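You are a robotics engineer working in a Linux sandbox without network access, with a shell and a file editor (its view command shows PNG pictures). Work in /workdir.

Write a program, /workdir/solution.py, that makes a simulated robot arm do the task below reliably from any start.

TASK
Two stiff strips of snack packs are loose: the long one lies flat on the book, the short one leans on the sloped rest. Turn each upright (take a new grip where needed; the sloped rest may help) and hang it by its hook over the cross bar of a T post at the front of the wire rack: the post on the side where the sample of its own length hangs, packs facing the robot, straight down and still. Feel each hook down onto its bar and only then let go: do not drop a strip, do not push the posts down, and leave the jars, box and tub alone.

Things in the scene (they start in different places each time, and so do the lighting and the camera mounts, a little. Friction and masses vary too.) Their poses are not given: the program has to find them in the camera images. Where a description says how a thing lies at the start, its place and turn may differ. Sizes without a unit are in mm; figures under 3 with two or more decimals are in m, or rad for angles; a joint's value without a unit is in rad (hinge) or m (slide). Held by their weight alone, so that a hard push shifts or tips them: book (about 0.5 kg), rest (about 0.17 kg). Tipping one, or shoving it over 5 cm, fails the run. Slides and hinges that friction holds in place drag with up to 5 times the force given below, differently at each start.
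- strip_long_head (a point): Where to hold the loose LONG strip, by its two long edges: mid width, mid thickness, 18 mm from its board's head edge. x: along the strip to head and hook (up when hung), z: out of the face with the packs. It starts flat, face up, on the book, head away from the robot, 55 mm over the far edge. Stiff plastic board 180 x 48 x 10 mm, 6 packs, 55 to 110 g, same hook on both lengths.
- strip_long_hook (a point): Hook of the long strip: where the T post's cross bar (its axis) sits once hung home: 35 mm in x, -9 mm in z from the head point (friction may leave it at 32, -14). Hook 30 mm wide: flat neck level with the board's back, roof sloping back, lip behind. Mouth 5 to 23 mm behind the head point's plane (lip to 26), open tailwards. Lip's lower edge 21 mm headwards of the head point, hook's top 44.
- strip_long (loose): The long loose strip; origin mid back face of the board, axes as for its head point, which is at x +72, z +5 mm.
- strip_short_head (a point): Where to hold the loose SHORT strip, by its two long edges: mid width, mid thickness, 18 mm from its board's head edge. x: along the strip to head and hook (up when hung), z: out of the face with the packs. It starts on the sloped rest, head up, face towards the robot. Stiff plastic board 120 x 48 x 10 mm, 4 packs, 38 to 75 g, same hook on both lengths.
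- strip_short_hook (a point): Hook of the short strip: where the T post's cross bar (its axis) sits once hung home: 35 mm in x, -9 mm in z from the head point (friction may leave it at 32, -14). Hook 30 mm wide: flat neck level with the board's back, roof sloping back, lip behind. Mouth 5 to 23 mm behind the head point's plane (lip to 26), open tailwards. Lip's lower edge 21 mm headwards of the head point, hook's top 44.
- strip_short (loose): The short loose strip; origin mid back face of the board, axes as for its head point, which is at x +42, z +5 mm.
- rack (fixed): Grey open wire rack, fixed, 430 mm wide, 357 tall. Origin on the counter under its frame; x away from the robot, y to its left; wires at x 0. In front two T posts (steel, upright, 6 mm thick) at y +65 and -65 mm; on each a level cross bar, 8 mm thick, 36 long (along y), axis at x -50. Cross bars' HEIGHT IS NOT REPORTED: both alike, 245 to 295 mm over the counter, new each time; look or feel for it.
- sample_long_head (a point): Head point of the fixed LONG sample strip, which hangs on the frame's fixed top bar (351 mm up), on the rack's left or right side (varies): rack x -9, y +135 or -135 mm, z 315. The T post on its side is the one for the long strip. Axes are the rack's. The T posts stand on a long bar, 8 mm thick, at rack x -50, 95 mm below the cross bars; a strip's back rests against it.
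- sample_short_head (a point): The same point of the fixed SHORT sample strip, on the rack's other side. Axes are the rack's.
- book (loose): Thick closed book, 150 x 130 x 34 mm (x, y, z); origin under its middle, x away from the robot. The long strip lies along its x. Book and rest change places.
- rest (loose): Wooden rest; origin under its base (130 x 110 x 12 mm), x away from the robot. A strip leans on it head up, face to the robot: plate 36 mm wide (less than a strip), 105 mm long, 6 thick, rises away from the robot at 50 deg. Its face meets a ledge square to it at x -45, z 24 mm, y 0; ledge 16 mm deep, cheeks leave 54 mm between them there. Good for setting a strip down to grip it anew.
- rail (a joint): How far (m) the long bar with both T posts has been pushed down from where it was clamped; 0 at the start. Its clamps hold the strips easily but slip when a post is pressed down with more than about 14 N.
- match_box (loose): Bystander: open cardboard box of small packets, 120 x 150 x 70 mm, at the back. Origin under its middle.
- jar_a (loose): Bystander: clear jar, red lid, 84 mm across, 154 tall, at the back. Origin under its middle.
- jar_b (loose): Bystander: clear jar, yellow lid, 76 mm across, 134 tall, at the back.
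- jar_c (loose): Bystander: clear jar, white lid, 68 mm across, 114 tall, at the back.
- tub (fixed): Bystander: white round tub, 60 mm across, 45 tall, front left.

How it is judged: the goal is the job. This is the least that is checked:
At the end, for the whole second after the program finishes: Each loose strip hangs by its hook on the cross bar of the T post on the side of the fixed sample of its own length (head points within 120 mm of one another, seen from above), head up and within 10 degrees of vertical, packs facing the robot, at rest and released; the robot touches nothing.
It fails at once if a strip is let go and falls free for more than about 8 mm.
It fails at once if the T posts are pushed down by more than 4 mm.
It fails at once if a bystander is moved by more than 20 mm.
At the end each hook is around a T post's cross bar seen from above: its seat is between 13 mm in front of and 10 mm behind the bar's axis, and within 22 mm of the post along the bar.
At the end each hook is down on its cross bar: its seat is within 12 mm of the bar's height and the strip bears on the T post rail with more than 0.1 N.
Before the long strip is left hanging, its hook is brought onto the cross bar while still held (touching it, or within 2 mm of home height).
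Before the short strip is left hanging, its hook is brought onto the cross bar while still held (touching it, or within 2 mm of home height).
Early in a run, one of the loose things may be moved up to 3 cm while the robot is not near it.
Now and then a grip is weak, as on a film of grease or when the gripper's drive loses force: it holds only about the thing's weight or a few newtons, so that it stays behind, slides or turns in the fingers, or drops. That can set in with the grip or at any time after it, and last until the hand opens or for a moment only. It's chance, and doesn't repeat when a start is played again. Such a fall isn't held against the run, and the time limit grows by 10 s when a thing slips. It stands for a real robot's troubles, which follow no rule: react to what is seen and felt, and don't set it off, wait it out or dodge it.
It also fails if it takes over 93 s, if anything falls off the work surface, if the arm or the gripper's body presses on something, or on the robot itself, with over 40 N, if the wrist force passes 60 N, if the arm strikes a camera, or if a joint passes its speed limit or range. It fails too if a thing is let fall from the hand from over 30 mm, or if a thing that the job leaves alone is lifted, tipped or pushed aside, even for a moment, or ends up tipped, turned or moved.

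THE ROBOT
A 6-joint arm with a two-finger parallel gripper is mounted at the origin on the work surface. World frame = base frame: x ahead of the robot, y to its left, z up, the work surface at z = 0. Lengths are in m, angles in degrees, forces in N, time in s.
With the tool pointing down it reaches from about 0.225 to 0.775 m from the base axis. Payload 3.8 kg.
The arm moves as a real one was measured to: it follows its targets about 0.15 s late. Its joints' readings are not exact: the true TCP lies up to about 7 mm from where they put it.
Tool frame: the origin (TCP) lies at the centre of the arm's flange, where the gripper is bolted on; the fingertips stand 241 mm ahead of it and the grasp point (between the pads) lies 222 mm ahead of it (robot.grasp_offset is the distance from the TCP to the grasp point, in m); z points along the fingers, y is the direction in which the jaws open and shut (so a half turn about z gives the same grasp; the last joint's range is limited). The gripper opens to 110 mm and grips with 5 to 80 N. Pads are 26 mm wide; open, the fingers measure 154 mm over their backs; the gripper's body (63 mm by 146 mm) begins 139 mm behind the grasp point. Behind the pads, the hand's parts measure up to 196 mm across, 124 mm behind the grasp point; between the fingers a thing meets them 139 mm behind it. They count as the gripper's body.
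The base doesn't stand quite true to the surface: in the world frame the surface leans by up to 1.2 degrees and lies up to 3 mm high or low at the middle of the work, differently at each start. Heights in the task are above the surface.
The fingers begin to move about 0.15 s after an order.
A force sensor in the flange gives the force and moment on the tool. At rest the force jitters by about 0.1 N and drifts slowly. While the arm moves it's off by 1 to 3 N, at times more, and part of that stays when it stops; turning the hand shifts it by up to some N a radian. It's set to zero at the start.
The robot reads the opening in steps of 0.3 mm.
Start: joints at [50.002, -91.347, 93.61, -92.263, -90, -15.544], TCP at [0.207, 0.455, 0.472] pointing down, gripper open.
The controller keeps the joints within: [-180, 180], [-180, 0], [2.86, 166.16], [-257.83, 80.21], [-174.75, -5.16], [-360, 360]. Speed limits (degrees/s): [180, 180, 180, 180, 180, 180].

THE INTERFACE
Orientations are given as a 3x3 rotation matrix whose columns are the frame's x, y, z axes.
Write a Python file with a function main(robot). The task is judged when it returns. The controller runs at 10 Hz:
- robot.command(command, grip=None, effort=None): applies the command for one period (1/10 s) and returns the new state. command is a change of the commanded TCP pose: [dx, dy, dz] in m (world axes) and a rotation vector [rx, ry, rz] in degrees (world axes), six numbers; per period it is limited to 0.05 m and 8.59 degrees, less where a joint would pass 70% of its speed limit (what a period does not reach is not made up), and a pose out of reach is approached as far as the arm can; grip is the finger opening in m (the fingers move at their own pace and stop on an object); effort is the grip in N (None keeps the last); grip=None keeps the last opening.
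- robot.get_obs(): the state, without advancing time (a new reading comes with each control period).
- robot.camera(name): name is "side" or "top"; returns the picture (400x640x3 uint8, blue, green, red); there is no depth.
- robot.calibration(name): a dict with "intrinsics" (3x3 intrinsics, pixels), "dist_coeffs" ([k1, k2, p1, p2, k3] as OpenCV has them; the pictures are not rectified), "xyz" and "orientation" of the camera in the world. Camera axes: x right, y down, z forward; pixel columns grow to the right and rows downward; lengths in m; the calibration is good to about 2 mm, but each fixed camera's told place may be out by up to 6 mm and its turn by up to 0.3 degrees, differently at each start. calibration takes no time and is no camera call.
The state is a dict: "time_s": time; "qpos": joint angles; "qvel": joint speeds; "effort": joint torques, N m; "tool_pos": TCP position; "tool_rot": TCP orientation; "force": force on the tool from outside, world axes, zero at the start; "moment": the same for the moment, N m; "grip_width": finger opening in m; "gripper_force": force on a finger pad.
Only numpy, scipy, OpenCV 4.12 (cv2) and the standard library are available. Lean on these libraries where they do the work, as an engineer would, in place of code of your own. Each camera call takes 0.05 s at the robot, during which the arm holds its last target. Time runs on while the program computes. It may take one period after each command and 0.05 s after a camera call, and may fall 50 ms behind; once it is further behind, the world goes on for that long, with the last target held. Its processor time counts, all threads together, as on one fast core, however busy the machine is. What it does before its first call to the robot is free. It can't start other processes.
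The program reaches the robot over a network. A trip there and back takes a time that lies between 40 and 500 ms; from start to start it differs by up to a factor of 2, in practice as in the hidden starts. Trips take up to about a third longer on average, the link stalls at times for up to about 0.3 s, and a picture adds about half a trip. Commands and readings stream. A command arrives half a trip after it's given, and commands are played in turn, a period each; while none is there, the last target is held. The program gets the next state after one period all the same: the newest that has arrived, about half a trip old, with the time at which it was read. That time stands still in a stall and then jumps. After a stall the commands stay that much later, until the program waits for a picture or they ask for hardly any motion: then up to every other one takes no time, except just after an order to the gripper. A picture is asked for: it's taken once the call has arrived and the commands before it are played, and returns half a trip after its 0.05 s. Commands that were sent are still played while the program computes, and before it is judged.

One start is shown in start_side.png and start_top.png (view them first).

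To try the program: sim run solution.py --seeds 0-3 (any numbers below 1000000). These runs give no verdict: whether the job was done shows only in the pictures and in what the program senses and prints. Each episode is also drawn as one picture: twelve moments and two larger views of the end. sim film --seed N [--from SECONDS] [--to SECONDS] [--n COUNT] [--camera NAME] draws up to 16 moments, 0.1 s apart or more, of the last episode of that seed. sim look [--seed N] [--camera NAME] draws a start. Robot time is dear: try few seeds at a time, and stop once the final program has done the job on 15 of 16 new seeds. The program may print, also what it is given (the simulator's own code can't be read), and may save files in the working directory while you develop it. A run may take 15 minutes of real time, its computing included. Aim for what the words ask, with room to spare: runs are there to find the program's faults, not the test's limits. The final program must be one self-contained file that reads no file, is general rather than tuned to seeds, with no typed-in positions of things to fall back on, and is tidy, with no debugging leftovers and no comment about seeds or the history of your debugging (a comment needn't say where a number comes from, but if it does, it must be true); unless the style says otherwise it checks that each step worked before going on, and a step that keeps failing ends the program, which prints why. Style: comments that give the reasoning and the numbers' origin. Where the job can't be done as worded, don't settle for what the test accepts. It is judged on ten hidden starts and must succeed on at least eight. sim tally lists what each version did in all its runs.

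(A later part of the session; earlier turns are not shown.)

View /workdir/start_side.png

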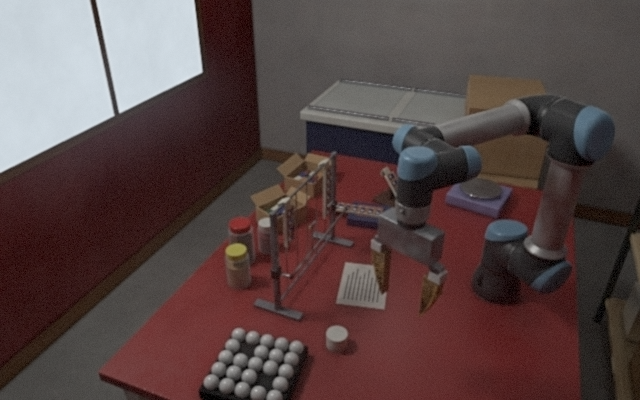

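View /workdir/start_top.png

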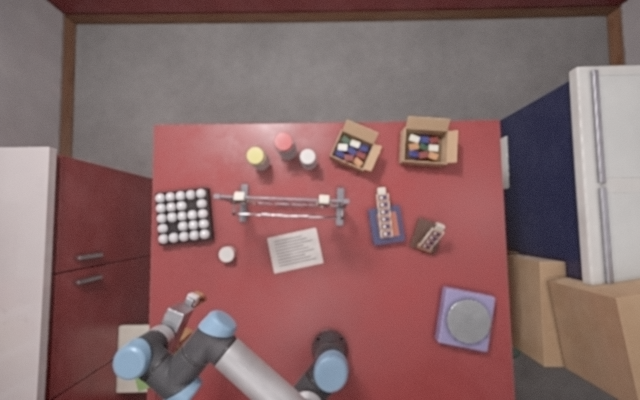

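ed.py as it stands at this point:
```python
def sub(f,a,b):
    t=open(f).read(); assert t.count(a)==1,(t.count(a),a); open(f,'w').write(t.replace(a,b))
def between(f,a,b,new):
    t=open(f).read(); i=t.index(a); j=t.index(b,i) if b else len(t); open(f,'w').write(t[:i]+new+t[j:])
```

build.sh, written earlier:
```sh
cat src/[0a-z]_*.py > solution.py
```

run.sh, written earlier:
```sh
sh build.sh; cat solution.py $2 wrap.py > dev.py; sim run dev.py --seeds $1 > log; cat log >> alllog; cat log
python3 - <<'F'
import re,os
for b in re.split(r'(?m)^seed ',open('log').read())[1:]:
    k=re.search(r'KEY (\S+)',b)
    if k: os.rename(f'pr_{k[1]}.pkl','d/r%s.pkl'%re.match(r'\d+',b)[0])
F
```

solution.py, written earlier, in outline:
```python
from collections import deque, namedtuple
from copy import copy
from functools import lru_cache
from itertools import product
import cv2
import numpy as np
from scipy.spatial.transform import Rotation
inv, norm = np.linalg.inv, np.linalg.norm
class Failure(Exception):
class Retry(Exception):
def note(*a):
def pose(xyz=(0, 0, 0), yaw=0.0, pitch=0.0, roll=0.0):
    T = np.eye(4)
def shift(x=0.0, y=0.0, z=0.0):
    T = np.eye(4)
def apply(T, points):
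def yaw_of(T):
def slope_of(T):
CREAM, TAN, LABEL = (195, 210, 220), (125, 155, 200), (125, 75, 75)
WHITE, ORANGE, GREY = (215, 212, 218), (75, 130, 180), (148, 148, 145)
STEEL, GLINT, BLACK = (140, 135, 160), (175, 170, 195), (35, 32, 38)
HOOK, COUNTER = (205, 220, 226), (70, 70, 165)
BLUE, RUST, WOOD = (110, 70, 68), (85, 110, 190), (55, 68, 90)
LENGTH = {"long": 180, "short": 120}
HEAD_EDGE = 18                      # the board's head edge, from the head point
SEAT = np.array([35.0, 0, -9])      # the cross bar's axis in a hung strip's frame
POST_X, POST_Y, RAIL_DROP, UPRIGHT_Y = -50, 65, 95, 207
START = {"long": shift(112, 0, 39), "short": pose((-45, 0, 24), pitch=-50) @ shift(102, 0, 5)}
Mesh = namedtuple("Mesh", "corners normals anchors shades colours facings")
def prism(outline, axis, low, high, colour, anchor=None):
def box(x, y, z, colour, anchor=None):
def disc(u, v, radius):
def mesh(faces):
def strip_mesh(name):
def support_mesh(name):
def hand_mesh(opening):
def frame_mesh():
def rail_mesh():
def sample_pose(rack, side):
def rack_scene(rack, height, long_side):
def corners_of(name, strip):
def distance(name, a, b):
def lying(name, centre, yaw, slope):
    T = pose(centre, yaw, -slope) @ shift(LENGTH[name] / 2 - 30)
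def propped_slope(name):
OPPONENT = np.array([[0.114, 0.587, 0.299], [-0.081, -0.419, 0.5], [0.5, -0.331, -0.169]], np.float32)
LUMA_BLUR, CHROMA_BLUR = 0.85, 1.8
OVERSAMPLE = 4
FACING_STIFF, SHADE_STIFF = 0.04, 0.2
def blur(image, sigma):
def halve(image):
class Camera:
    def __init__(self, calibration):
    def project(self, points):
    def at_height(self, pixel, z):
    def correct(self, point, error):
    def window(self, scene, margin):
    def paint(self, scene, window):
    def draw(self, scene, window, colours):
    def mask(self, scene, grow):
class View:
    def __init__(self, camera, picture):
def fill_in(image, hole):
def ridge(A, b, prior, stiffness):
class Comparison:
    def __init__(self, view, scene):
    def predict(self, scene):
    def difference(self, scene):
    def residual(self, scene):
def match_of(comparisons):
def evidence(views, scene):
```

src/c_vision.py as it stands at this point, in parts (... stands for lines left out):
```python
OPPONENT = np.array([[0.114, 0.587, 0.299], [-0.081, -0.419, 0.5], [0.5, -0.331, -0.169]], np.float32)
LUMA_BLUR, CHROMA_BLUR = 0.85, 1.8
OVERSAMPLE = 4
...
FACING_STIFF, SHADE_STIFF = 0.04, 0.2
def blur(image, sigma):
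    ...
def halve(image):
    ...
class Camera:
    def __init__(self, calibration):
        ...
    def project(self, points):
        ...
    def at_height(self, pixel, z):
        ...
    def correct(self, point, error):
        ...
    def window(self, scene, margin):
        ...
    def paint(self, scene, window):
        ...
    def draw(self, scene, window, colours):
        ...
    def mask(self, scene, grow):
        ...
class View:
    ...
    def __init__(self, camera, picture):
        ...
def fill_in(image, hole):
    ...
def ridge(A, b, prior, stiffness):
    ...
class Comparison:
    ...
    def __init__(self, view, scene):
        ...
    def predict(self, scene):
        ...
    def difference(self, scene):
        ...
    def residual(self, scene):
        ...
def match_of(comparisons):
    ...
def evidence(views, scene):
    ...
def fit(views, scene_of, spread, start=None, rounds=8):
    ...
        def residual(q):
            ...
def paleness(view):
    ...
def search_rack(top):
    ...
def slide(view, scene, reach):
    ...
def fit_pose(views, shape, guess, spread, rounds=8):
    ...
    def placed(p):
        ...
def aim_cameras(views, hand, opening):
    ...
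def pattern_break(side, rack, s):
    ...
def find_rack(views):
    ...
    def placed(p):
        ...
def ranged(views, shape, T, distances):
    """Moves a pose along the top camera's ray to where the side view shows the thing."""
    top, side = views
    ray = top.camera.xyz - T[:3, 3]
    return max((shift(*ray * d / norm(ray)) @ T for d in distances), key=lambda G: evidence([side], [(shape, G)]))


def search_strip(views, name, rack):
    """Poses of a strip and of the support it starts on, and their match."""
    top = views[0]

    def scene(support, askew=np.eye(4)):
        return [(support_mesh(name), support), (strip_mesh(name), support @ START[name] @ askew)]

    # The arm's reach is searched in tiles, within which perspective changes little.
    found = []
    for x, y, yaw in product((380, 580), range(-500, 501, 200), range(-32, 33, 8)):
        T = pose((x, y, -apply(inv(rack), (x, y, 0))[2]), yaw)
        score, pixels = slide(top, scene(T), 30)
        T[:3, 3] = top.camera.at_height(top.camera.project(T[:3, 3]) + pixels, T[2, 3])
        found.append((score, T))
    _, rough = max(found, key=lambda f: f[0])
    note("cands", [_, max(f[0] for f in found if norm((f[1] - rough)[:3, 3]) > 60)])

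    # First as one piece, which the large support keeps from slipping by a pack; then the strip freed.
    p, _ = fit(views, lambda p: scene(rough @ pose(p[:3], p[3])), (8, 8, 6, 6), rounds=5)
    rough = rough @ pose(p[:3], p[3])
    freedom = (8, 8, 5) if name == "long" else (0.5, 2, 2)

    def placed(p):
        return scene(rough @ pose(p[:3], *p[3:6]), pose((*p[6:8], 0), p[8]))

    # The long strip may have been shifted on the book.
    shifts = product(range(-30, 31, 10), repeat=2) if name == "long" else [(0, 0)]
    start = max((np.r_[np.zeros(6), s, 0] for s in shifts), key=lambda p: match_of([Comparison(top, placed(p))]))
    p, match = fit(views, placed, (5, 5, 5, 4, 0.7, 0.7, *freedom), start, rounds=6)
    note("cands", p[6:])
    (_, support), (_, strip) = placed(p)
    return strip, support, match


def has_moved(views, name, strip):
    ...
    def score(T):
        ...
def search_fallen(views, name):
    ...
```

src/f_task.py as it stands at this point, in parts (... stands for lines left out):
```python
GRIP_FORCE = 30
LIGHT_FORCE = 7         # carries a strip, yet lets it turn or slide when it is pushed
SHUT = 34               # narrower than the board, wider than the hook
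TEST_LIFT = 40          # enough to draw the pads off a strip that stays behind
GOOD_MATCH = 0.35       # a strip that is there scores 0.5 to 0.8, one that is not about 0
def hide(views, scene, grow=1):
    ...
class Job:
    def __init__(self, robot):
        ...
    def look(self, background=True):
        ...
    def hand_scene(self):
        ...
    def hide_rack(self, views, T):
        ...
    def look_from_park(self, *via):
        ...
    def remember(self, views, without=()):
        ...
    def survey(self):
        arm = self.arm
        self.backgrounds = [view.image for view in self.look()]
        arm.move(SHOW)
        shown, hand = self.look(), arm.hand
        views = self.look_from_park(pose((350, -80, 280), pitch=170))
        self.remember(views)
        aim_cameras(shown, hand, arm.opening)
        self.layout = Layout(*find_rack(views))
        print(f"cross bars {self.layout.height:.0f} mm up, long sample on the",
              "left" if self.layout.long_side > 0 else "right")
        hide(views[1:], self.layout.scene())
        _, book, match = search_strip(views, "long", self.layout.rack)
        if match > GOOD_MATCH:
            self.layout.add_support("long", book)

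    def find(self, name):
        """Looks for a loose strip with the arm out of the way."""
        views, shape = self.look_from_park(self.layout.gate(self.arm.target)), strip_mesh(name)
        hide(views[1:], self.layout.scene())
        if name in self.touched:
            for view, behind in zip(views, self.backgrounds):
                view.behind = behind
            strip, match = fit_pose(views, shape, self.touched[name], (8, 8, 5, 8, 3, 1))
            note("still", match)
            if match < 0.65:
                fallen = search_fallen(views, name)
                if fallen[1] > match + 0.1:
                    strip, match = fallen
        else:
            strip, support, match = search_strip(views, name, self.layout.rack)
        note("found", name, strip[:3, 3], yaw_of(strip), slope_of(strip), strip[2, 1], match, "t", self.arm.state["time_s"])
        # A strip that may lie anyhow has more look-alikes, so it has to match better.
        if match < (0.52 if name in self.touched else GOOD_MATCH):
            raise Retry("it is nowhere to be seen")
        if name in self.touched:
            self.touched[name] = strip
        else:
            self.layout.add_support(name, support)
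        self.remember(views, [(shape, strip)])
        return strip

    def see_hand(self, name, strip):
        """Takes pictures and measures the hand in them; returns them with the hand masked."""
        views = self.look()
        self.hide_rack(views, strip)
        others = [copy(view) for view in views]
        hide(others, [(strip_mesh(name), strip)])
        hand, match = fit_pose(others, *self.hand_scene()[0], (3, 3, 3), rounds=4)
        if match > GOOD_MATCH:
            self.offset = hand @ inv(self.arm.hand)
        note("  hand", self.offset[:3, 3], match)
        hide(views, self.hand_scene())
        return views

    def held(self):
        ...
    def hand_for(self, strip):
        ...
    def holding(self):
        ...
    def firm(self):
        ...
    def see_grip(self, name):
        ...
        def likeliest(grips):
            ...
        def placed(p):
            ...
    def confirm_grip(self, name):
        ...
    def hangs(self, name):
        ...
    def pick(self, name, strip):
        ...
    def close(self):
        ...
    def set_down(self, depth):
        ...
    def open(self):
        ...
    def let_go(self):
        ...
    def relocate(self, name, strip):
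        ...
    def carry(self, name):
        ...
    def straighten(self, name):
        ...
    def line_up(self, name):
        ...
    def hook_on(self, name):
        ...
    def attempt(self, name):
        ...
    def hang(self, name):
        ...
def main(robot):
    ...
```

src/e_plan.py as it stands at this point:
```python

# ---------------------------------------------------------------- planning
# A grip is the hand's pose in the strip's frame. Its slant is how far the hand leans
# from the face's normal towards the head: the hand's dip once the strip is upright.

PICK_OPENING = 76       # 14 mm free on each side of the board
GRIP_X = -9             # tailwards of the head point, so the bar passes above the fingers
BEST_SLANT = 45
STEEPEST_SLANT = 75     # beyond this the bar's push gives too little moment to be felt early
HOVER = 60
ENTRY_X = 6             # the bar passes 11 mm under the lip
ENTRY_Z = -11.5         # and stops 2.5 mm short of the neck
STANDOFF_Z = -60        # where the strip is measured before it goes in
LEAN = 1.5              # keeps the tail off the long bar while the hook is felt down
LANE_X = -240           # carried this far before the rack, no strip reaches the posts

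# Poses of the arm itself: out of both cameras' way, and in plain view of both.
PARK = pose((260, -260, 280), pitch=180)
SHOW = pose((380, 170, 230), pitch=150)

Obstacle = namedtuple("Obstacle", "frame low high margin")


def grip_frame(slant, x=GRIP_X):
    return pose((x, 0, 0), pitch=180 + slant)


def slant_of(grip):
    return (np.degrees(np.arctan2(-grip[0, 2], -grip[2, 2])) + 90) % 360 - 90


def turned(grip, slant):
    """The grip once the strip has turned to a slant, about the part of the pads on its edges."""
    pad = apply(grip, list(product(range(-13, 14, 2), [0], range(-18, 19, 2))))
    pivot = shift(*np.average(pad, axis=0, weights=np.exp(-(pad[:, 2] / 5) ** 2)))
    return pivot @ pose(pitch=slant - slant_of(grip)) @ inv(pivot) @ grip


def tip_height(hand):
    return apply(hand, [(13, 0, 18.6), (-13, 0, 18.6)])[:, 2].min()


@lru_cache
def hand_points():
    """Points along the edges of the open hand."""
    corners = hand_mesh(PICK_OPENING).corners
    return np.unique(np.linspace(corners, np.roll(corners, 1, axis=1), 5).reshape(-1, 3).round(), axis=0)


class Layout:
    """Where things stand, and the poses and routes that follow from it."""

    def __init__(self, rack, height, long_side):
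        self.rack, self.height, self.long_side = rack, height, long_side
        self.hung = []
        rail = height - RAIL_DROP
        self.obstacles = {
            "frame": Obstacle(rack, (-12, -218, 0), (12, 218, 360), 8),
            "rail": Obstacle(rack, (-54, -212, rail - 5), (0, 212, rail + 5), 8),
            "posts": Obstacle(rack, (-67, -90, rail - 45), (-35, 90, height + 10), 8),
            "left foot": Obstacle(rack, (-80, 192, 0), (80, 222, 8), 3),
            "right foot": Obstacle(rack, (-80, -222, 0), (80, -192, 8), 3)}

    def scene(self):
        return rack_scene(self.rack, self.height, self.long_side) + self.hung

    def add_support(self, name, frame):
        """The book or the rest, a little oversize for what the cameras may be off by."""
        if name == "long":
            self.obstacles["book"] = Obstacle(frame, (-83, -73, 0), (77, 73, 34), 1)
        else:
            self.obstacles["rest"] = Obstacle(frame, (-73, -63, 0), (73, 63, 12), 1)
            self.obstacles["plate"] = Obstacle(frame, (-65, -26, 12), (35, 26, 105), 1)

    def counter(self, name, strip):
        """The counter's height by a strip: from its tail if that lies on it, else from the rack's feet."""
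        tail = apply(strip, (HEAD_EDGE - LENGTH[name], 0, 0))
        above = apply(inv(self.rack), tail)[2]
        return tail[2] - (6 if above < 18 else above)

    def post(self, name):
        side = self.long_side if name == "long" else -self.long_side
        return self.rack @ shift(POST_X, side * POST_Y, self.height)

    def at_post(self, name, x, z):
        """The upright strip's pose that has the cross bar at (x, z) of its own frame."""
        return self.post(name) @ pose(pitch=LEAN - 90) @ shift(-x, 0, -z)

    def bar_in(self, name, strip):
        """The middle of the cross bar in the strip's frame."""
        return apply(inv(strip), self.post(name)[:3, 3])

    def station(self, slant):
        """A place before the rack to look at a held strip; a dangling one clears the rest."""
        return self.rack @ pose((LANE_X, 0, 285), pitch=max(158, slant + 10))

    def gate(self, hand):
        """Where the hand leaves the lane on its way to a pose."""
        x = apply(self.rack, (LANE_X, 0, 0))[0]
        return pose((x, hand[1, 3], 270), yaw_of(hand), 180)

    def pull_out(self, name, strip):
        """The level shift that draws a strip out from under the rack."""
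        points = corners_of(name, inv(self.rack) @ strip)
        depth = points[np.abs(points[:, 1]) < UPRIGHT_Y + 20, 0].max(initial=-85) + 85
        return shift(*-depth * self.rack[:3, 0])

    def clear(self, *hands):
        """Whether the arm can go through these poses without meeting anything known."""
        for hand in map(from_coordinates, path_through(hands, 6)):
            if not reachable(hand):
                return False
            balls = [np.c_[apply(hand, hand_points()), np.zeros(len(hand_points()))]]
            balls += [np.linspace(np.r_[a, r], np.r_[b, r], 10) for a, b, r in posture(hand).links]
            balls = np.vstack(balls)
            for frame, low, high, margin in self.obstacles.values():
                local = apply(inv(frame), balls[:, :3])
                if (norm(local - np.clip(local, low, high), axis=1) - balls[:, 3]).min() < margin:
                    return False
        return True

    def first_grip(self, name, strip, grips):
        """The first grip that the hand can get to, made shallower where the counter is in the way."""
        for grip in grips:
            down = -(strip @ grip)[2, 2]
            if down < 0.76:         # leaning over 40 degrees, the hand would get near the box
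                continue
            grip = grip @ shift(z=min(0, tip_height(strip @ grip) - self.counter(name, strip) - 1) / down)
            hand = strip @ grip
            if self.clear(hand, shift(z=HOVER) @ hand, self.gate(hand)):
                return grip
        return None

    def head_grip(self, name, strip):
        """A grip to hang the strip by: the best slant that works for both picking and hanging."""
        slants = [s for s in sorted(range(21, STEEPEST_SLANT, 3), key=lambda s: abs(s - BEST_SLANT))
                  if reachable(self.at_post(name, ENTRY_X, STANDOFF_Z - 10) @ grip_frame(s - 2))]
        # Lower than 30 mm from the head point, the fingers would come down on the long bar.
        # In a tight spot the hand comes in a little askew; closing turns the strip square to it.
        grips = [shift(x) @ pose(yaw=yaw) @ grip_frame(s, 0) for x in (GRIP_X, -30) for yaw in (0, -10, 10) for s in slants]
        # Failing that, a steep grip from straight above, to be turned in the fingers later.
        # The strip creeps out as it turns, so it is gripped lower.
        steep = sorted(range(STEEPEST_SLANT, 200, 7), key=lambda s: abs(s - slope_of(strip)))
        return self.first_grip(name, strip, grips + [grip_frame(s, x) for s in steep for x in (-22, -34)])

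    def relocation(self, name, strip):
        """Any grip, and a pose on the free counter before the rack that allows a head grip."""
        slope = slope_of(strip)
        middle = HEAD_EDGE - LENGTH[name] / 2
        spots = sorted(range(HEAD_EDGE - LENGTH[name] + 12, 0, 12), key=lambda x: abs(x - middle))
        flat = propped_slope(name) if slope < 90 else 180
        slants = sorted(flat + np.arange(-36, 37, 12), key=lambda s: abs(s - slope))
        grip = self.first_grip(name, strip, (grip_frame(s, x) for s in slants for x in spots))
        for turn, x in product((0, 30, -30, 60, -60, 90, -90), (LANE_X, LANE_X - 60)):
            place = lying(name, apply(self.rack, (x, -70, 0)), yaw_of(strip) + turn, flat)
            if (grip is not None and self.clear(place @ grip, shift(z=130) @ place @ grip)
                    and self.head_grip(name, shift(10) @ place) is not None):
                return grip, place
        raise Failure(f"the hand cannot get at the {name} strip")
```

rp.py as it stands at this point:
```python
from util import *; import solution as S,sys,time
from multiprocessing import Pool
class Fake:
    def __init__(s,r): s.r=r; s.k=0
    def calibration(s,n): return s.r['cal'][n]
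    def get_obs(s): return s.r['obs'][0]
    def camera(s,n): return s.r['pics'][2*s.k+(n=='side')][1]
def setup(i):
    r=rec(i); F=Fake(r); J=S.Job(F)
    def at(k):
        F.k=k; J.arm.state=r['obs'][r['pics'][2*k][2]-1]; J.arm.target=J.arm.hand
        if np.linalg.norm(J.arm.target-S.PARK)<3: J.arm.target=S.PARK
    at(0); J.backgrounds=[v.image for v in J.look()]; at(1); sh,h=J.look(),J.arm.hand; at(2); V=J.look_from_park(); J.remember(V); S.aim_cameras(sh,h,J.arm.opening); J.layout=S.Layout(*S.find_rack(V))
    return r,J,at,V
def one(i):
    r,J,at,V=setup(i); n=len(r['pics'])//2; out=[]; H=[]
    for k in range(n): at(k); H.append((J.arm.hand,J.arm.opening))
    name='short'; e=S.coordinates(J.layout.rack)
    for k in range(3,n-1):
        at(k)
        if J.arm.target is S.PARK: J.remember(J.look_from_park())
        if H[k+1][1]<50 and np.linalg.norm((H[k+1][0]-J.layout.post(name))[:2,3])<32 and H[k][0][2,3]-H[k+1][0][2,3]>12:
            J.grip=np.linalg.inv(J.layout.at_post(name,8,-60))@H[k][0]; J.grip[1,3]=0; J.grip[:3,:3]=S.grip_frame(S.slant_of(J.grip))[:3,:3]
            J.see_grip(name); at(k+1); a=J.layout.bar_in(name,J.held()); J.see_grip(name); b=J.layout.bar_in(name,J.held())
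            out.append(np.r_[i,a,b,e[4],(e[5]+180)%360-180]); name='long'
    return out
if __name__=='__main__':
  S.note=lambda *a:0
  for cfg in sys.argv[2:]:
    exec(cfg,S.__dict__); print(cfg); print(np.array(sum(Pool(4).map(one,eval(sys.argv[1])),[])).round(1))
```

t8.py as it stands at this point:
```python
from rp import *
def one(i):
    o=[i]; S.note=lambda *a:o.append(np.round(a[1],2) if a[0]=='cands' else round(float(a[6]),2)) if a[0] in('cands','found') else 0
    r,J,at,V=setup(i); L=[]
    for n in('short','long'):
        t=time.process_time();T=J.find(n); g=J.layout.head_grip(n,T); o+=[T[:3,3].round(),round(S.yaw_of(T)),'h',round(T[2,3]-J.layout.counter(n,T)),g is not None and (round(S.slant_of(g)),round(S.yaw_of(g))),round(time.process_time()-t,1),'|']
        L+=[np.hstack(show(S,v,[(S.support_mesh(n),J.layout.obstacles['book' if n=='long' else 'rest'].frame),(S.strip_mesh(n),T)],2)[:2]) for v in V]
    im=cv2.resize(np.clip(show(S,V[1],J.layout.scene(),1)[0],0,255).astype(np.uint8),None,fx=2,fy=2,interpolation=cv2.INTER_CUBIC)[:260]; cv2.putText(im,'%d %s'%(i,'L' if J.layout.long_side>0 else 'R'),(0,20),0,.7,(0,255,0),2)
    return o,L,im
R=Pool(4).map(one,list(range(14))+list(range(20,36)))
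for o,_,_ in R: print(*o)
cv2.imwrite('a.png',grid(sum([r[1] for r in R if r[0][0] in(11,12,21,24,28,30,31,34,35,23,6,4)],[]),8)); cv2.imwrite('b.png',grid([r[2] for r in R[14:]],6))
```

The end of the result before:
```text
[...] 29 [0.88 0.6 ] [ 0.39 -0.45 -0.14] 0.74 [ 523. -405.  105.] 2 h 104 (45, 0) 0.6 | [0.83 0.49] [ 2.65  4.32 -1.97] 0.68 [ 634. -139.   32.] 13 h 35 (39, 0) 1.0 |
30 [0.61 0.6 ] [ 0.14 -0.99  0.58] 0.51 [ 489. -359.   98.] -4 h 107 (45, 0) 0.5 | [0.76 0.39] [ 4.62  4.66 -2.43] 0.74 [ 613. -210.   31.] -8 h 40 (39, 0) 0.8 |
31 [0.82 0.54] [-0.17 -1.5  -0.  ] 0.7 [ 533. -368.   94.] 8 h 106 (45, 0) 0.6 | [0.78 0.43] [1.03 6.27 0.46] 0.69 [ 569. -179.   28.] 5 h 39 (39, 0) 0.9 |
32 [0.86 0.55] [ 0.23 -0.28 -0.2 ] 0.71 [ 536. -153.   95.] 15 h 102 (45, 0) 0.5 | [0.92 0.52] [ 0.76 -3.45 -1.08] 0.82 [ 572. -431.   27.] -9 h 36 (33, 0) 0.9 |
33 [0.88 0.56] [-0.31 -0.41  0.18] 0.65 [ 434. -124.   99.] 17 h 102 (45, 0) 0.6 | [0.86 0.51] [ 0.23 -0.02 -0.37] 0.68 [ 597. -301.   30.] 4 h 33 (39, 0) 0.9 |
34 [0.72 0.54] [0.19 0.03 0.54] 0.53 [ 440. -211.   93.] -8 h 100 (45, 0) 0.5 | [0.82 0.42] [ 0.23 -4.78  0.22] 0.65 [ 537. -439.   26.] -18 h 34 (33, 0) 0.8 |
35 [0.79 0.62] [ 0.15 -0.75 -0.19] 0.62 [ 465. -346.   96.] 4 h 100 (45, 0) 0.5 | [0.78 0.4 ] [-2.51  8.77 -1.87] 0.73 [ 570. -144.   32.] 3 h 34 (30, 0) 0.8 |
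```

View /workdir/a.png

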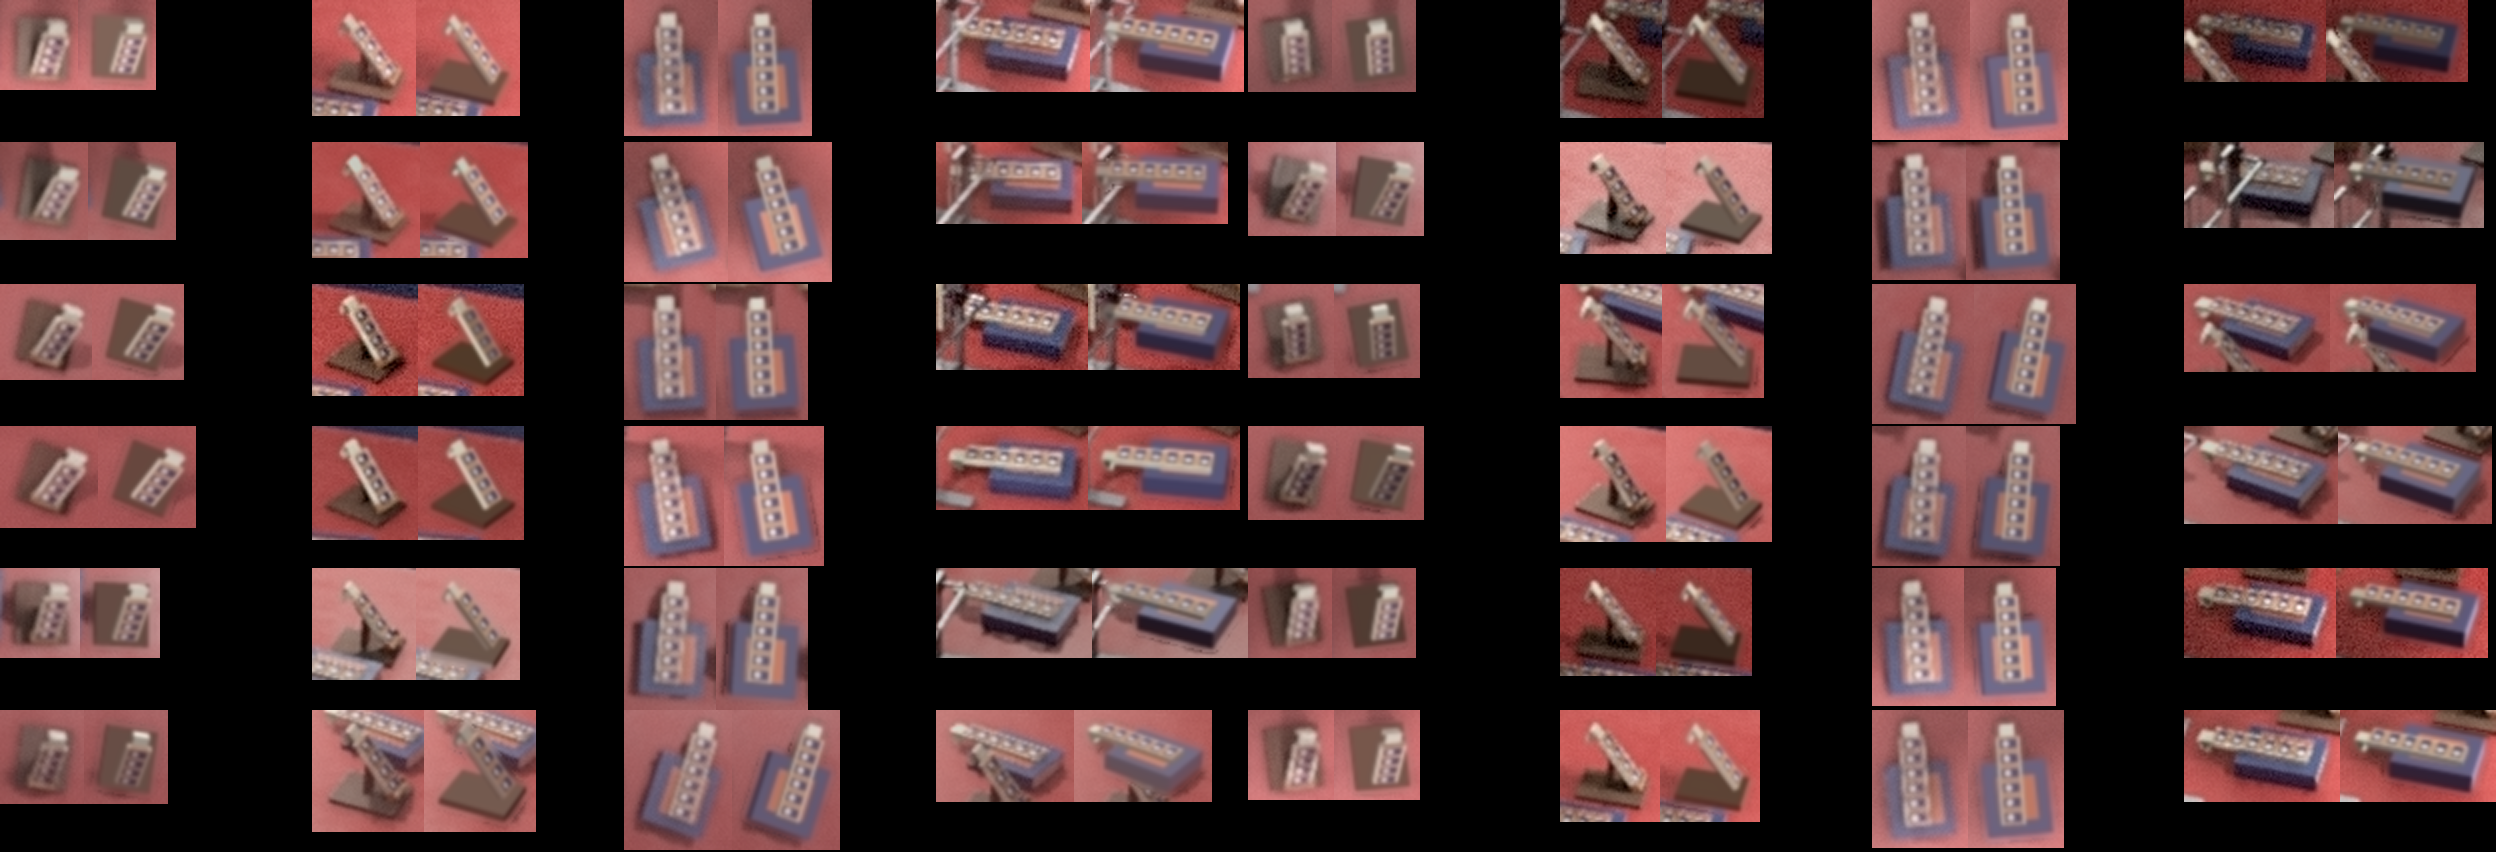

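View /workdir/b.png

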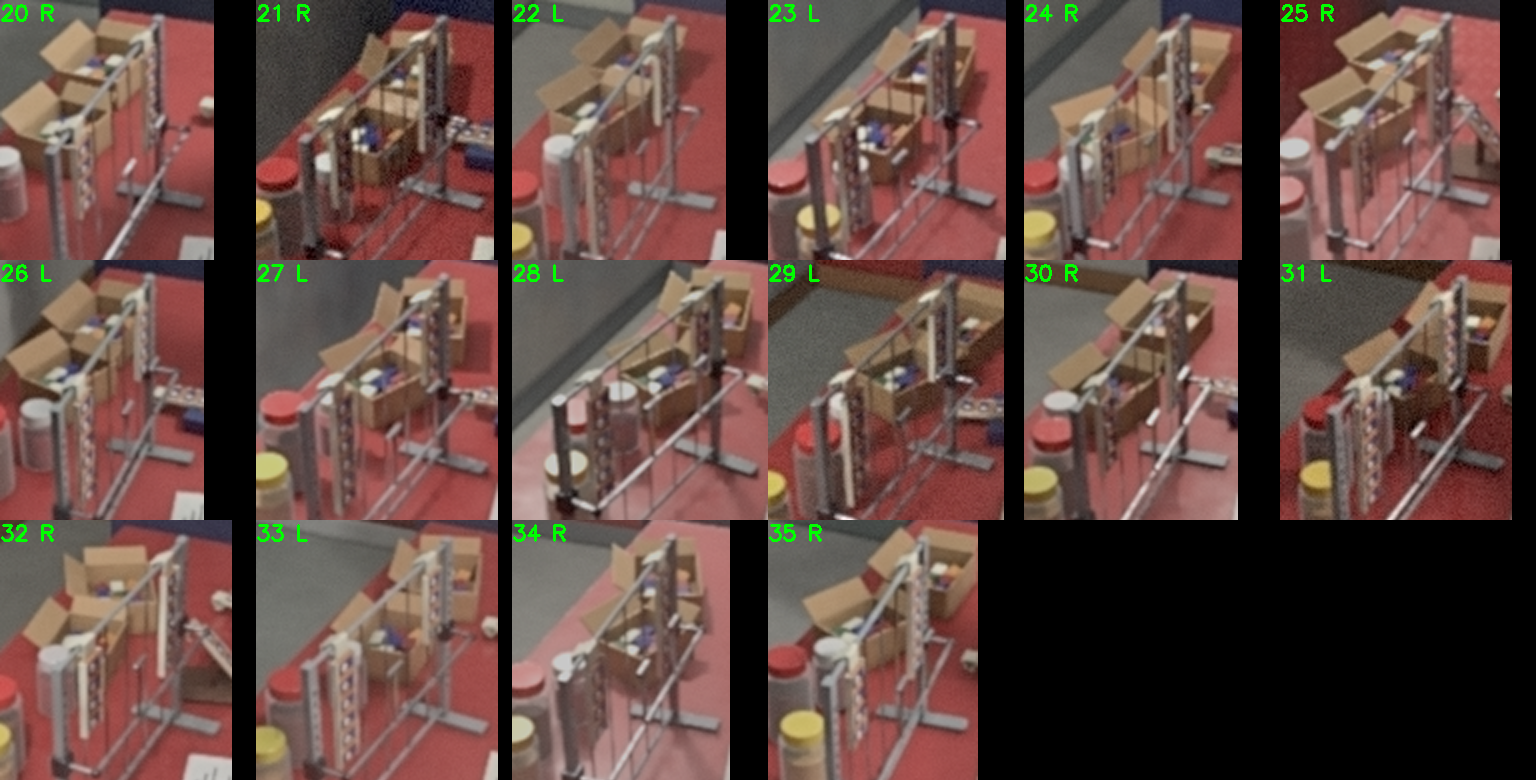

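```bash
cd /workdir; python3 - <<'E'
from ed import *
f='src/c_vision.py'
sub(f,'''def search_strip(views, name, rack):
    """Poses of a strip and of the support it starts on, and their match."""''','''def search_strip(views, name, rack, taken=()):
    """Poses of a strip and of the support it starts on, away from the places taken, and their match."""''')
sub(f,"        found.append((score, T))\n    _, rough","        if all(norm((T - other)[:2, 3]) > 100 for other in taken):\n            found.append((score, T))\n    _, rough")
f='src/f_task.py'
sub(f,"            strip, support, match = search_strip(views, name, self.layout.rack)","            # Against the light, the long strip on the book can pass for the short one on the rest.\n            book = self.layout.obstacles[\"book\"].frame\n            strip, support, match = search_strip(views, name, self.layout.rack, [book] if name == \"short\" else [])")
sub(f,'''        if match > GOOD_MATCH:
            self.layout.add_support("long", book)''','''        if match < GOOD_MATCH:
            raise Failure("the book with the long strip was not found")
        self.layout.add_support("long", book)''')
sub('src/e_plan.py',"(77, 73, 34)","(75, 73, 34)")
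E
sh build.sh; OMP_NUM_THREADS=1 python3 t8.py | cut -c1-16 | paste -s; python3 - <<'E'
from rp import *
from solution import *
S.note=lambda *a:0
r,J,at,V=setup(24); J.find('short'); T=J.find('long'); L=J.layout
for yaw in (0,-10):
 for s in (39,27):
  h=T@shift(-9)@pose(yaw=yaw)@grip_frame(s,0); print(yaw,s)
  for k,hand in enumerate(map(from_coordinates,path_through((h,shift(z=60)@h,L.gate(h)),6))):
    for nm,b in [('hand',np.c_[apply(hand,hand_points()),np.zeros(len(hand_points()))])]+[(j,np.linspace(np.r_[a,r],np.r_[b,r],10)) for j,(a,b,r) in enumerate(posture(hand).links)]:
      for on,(fr,lo,hi,m) in L.obstacles.items():
        l=apply(inv(fr),b[:,:3]); d=(norm(l-np.clip(l,lo,hi),axis=1)-b[:,3]).min()
        if d<m: print('  ',k,nm,on,round(d,1))
print(L.relocation('long',T))
E
```

```text
multiprocessing.pool.RemoteTraceback: 
"""
Traceback (most recent call last):
  File "/workdir/t8.py", line 6, in one
    t=time.process_time();T=J.find(n); g=J.layout.head_grip(n,T); o+=[T[:3,3].round(),round(S.yaw_of(T)),'h',round(T[2,3]-J.layout.counter(n,T)),g is not None and (round(S.slant_of(g)),round(S.yaw_of(g))),round(time.process_time()-t,1),'|']
                            ~~~~~~^^^
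  File "/workdir/solution.py", line 1038, in find
    book = self.layout.obstacles["book"].frame
           ~~~~~~~~~~~~~~~~~~~~~^^^^^^^^
KeyError: 'book'
"""

The above exception was the direct cause of the following exception:

Traceback (most recent call last):
  File "/workdir/t8.py", line 10, in <module>
    R=Pool(4).map(one,list(range(14))+list(range(20,36)))
KeyError: 'book'
Traceback (most recent call last):
  File "<stdin>", line 4, in <module>
  File "/workdir/solution.py", line 1038, in find
    book = self.layout.obstacles["book"].frame
           ~~~~~~~~~~~~~~~~~~~~~^^^^^^^^
KeyError: 'book'
```

```bash
cd /workdir; python3 - <<'E'
from ed import *
sub('rp.py',"    return r,J,at,V","    J.layout.add_support('long',S.search_strip(V,'long',J.layout.rack)[1])\n    return r,J,at,V")
sub('t8.py',"setup(i); L=[]","setup(i); L=[]; del o[1:]")
E
export OMP_NUM_THREADS=1; python3 t8.py | cut -c1-16 | paste -s; cat > t9.py <<'E'
from rp import *
from solution import *
S.note=lambda *a:0
r,J,at,V=setup(24); J.find('short'); T=J.find('long'); L=J.layout
for yaw in (0,-10):
 for s in (39,27):
  h=T@shift(-9)@pose(yaw=yaw)@grip_frame(s,0); print(yaw,s)
  for k,hand in enumerate(map(from_coordinates,path_through((h,shift(z=60)@h,L.gate(h)),6))):
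    for nm,b in [('hand',np.c_[apply(hand,hand_points()),np.zeros(len(hand_points()))])]+[(j,np.linspace(np.r_[a,r],np.r_[b,r],10)) for j,(a,b,r) in enumerate(posture(hand).links)]:
      for on,(fr,lo,hi,m) in L.obstacles.items():
        l=apply(inv(fr),b[:,:3]); d=(norm(l-np.clip(l,lo,hi),axis=1)-b[:,3]).min()
        if d<m: print('  ',k,nm,on,round(d,1))
print(L.head_grip('long',T))
E
python3 t9.py
```

```text
0 [0.85 0.55] [ 	1 [0.87 0.54] [-	2 [0.89 0.54] [-	3 [0.79 0.5 ] [-	4 [0.81 0.48] [ 	5 [0.88 0.53] [ 	6 [0.85 0.55] [0	7 [0.74 0.54] [ 	8 [0.81 0.58] [-	9 [0.86 0.53] [-	10 [0.86 0.57] [	11 [0.85 0.55] [	12 [0.61 0.49] [	13 [0.9  0.52] [	20 [0.75 0.57] [	21 [0.82 0.52] [	22 [0.8  0.53] [	23 [0.78 0.51] [	24 [0.9  0.51] [	25 [0.72 0.52] [	26 [0.83 0.54] [	27 [0.75 0.49] [	28 [0.69 0.47] [	29 [0.88 0.53] [	30 [0.61 0.54] [	31 [0.82 0.5 ] [	32 [0.86 0.47] [	33 [0.88 0.55] [	34 [0.72 0.49] [	35 [0.79 0.56] [
0 39
   0 hand frame 0.0
   0 2 frame 6.1
   0 3 frame 6.1
   1 hand frame 0.0
   1 2 frame 6.2
   1 3 frame 6.2
   2 hand frame 0.0
   2 2 frame 6.6
   2 3 frame 6.6
   3 hand frame 0.0
   4 hand frame 0.0
   4 hand rail 6.8
   5 hand frame 0.0
   5 hand rail 7.3
   6 hand frame 0.0
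   6 hand rail 7.3
   7 hand frame 0.0
0 27
   0 hand frame 1.0
   0 2 frame -25.1
   0 3 frame -25.1
   1 hand frame 0.8
   1 2 frame -22.5
   1 3 frame -22.5
   2 hand frame 0.7
   2 2 frame -16.7
   2 3 frame -16.7
   3 hand frame 0.5
   3 2 frame -8.7
   3 3 frame -9.1
   4 hand frame 0.4
   4 hand rail 6.9
   4 2 frame 0.7
   4 3 frame -0.6
   5 hand frame 0.2
   5 hand rail 6.7
   6 hand frame 0.2
   6 hand rail 6.7
   7 hand frame 1.6
-10 39
   0 hand book 0.7
-10 27
   0 2 frame -1.8
   0 3 frame -1.8
   1 2 frame 0.2
   1 3 frame 0.2
   2 2 frame 4.4
   2 3 frame 4.4
[[-0.797  0.174 -0.579 -9.   ]
 [ 0.14   0.985  0.102  0.   ]
 [ 0.588  0.    -0.809  0.   ]
 [ 0.     0.     0.     1.   ]]
```

```bash
cd /workdir; python3 - <<'E'
from ed import *
f='src/c_vision.py'
between(f,"    _, rough = max(found","    freedom =",'''
    # The places that score well are fitted as one piece, which the large support keeps from
    # slipping by a pack. At the best of them the strip is then freed.
    least, fits = max(f[0] for f in found) - 0.15, []
    found = [f for f in found if f[0] > least]
    while found and len(fits) < 3:
        score, T = max(found, key=lambda f: f[0])
        found = [f for f in found if norm((f[1] - T)[:3, 3]) > 60]
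        p, match = fit(views, lambda p: scene(T @ pose(p[:3], p[3])), (8, 8, 6, 6), rounds=5)
        fits.append((score * match, T @ pose(p[:3], p[3])))
    note("cands", [f[0] for f in fits])
    _, rough = max(fits, key=lambda f: f[0])
''')
E
sh build.sh; OMP_NUM_THREADS=1 python3 t8.py | cut -c1-75 | grep -E "^(12|25|28|30|34) "; sh run.sh 12,24,30,34 | grep -E "^seed.*(ran|stop)|peaks|strip|weak|Stop|Trace|Error|felt T|felt F|HANGS|blocked|hover|grip|touch"
```

```text
12 [0.33 0.13] [-0.22 -0.44 -0.34] 0.55 [ 466. -369.  101.] -10 h 107 (45, 
25 [0.4] [ 0.29 -0.13  0.69] 0.57 [ 567. -155.   97.] 4 h 100 (45, 0) 0.7 |
28 [0.38] [ 0.26 -0.33  0.38] 0.57 [ 499. -375.   99.] -11 h 102 (45, 0) 0.
30 [ 0.31  0.2  -0.03] [ 0.14 -0.99  0.58] 0.51 [ 489. -359.   98.] -4 h 10
34 [0.38] [0.19 0.03 0.54] 0.53 [ 440. -211.   93.] -8 h 100 (45, 0) 0.9 | 
seed 12: ran (56.7 s, 5.08 s of it while the program computed)
  peaks (forces smoothed over 0.04 s; joint_speed as a share of its limit): {'wrist_N': 2.88, 'joint_speed': 0.51}
        hover 1.28 0.59 1.0 1.28
          grip [-11.53   0.37  -0.17] 47.05 m 0.79 d 4.23 t 16.5 w 45.83 30.0
          grip [-11.56   0.57   1.94] 45.99 m 0.75 d 2.34 t 18.32 w 45.83 30.0
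        felt True [ 30.85   0.04 -11.46] 24.98
          grip [-10.12   0.88   2.91] 46.01 m 0.68 d 1.79 t 24.98 w 45.83 30.0
    short strip: hook felt down on its bar
        HANGS short [-2.05  0.02  0.25] 90.41 0.66 t 28.5
    short strip: hangs 2 mm from home, 0 degrees from vertical
        hover 1.06 0.52 1.04 29.59
          grip [-7.77  0.15 -2.64] 35.89 m 0.79 d 3.45 t 42.15 w 45.83 30.0
          grip [-9.02  0.38 -1.69] 35.6 m 0.7 d 1.63 t 44.2 w 45.83 30.0
        felt True [ 30.72   0.04 -11.47] 51.21
          grip [-6.78  0.63 -1.38] 35.15 m 0.7 d 2.51 t 51.21 w 45.83 30.0
    long strip: hook felt down on its bar
        HANGS long [-1.34 -0.11  0.17] 90.5 0.69 t 55.03
    long strip: hangs 1 mm from home, 1 degrees from vertical
seed 24: ran (57.65 s, 5.07 s of it while the program computed)
  peaks (forces smoothed over 0.04 s; joint_speed as a share of its limit): {'wrist_N': 2.64, 'joint_speed': 0.51}
        hover 0.3 0.75 1.0 0.3
          grip [-9.79  0.41 -1.03] 46.14 m 0.76 d 2.51 t 16.32 w 45.83 30.0
          grip [-7.82  0.47 -0.07] 45.51 m 0.77 d 2.23 t 18.1 w 45.83 30.0
        felt True [ 33.43   0.03 -11.48] 25.64
          grip [-7.47  0.49  0.33] 45.72 m 0.74 d 1.28 t 25.64 w 45.83 30.0
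    short strip: hook felt down on its bar
        HANGS short [-1.41 -0.53  0.35] 90.89 0.69 t 29.3
    short strip: hangs 2 mm from home, 1 degrees from vertical
        hover 0.52 0.68 1.0 0.52
          grip [-12.27   0.48  -2.84] 30.24 m 0.65 d 10.76 t 42.02 w 48.19 27.89
          grip [-8.76  0.47  0.28] 31.5 m 0.73 d 9.2 t 44.08 w 48.19 27.89
        felt True [ 34.68   0.01 -11.5 ] 52.43
          grip [-9.45  0.57  1.35] 32.27 m 0.59 d 5.65 t 52.43 w 47.85 28.18
    long strip: hook felt down on its bar
        HANGS long [-0.05 -3.4  -0.28] 91.0 0.7 t 56.11
    long strip: hangs 3 mm from home, 2 degrees from vertical
seed 30: ran (57.8 s, 5.51 s of it while the program computed)
  peaks (forces smoothed over 0.04 s; joint_speed as a share of its limit): {'wrist_N': 2.4, 'joint_speed': 0.52}
        hover 3.16 0.55 1.0 3.16
          grip [-10.3    0.22  -4.55] 46.99 m 0.72 d 5.01 t 16.81 w 45.83 30.0
          grip [-10.52   0.46  -3.68] 47.06 m 0.74 d 1.43 t 18.87 w 45.83 30.0
        felt True [ 31.82  -0.03 -11.49] 25.79
          grip [-9.08  0.8  -0.76] 46.6 m 0.61 d 3.32 t 25.79 w 45.83 30.0
    short strip: hook felt down on its bar
        HANGS short [-1.45 -0.72  0.54] 90.61 0.68 t 29.36
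    short strip: hangs 2 mm from home, 1 degrees from vertical
        hover 1.5 0.5 1.0 1.5
          grip [-6.39  0.06 -2.75] 39.68 m 0.73 d 3.87 t 43.22 w 45.83 30.0
          grip [-7.16  0.27 -2.53] 39.62 m 0.71 d 0.86 t 45.33 w 45.83 30.0
        felt True [ 31.14   0.01 -11.48] 52.38
          grip [-5.87  0.64 -1.36] 39.48 m 0.72 d 3.09 t 52.38 w 45.83 30.0
    long strip: hook felt down on its bar
        HANGS long [-1.39  0.79 -0.07] 90.61 0.69 t 56.14
    long strip: hangs 2 mm from home, 1 degrees from vertical
seed 34: ran (57.32 s, 4.97 s of it while the program computed)
  peaks (forces smoothed over 0.04 s; joint_speed as a share of its limit): {'wrist_N': 3.06, 'joint_speed': 0.5}
        hover 1.41 0.55 1.0 1.41
          grip [-13.6    0.05  -1.54] 47.36 m 0.74 d 5.15 t 15.85 w 45.83 29.99
          grip [-12.27  -0.03  -0.88] 47.01 m 0.76 d 1.53 t 17.78 w 45.83 29.99
        felt True [ 32.23  -0.02 -11.49] 24.84
          grip [-10.52   0.16  -0.64] 46.99 m 0.71 d 1.81 t 24.84 w 45.83 29.99
    short strip: hook felt down on its bar
        HANGS short [-2.2  -1.41 -0.62] 90.11 0.67 t 28.39
    short strip: hangs 3 mm from home, 0 degrees from vertical
        hover 0.95 0.49 1.0 0.95
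          grip [-8.96 -0.37 -1.01] 36.59 m 0.75 d 1.61 t 42.54 w 45.83 30.0
          grip [-9.49 -0.16 -0.2 ] 36.04 m 0.79 d 1.08 t 44.65 w 45.83 30.0
        felt True [ 32.59   0.01 -11.49] 51.85
          grip [-9.11 -0.19 -0.21] 35.95 m 0.75 d 0.45 t 51.85 w 45.83 30.0
    long strip: hook felt down on its bar
        HANGS long [-1.41  0.09 -1.16] 90.55 0.7 t 55.66
    long strip: hangs 2 mm from home, 1 degrees from vertical
```

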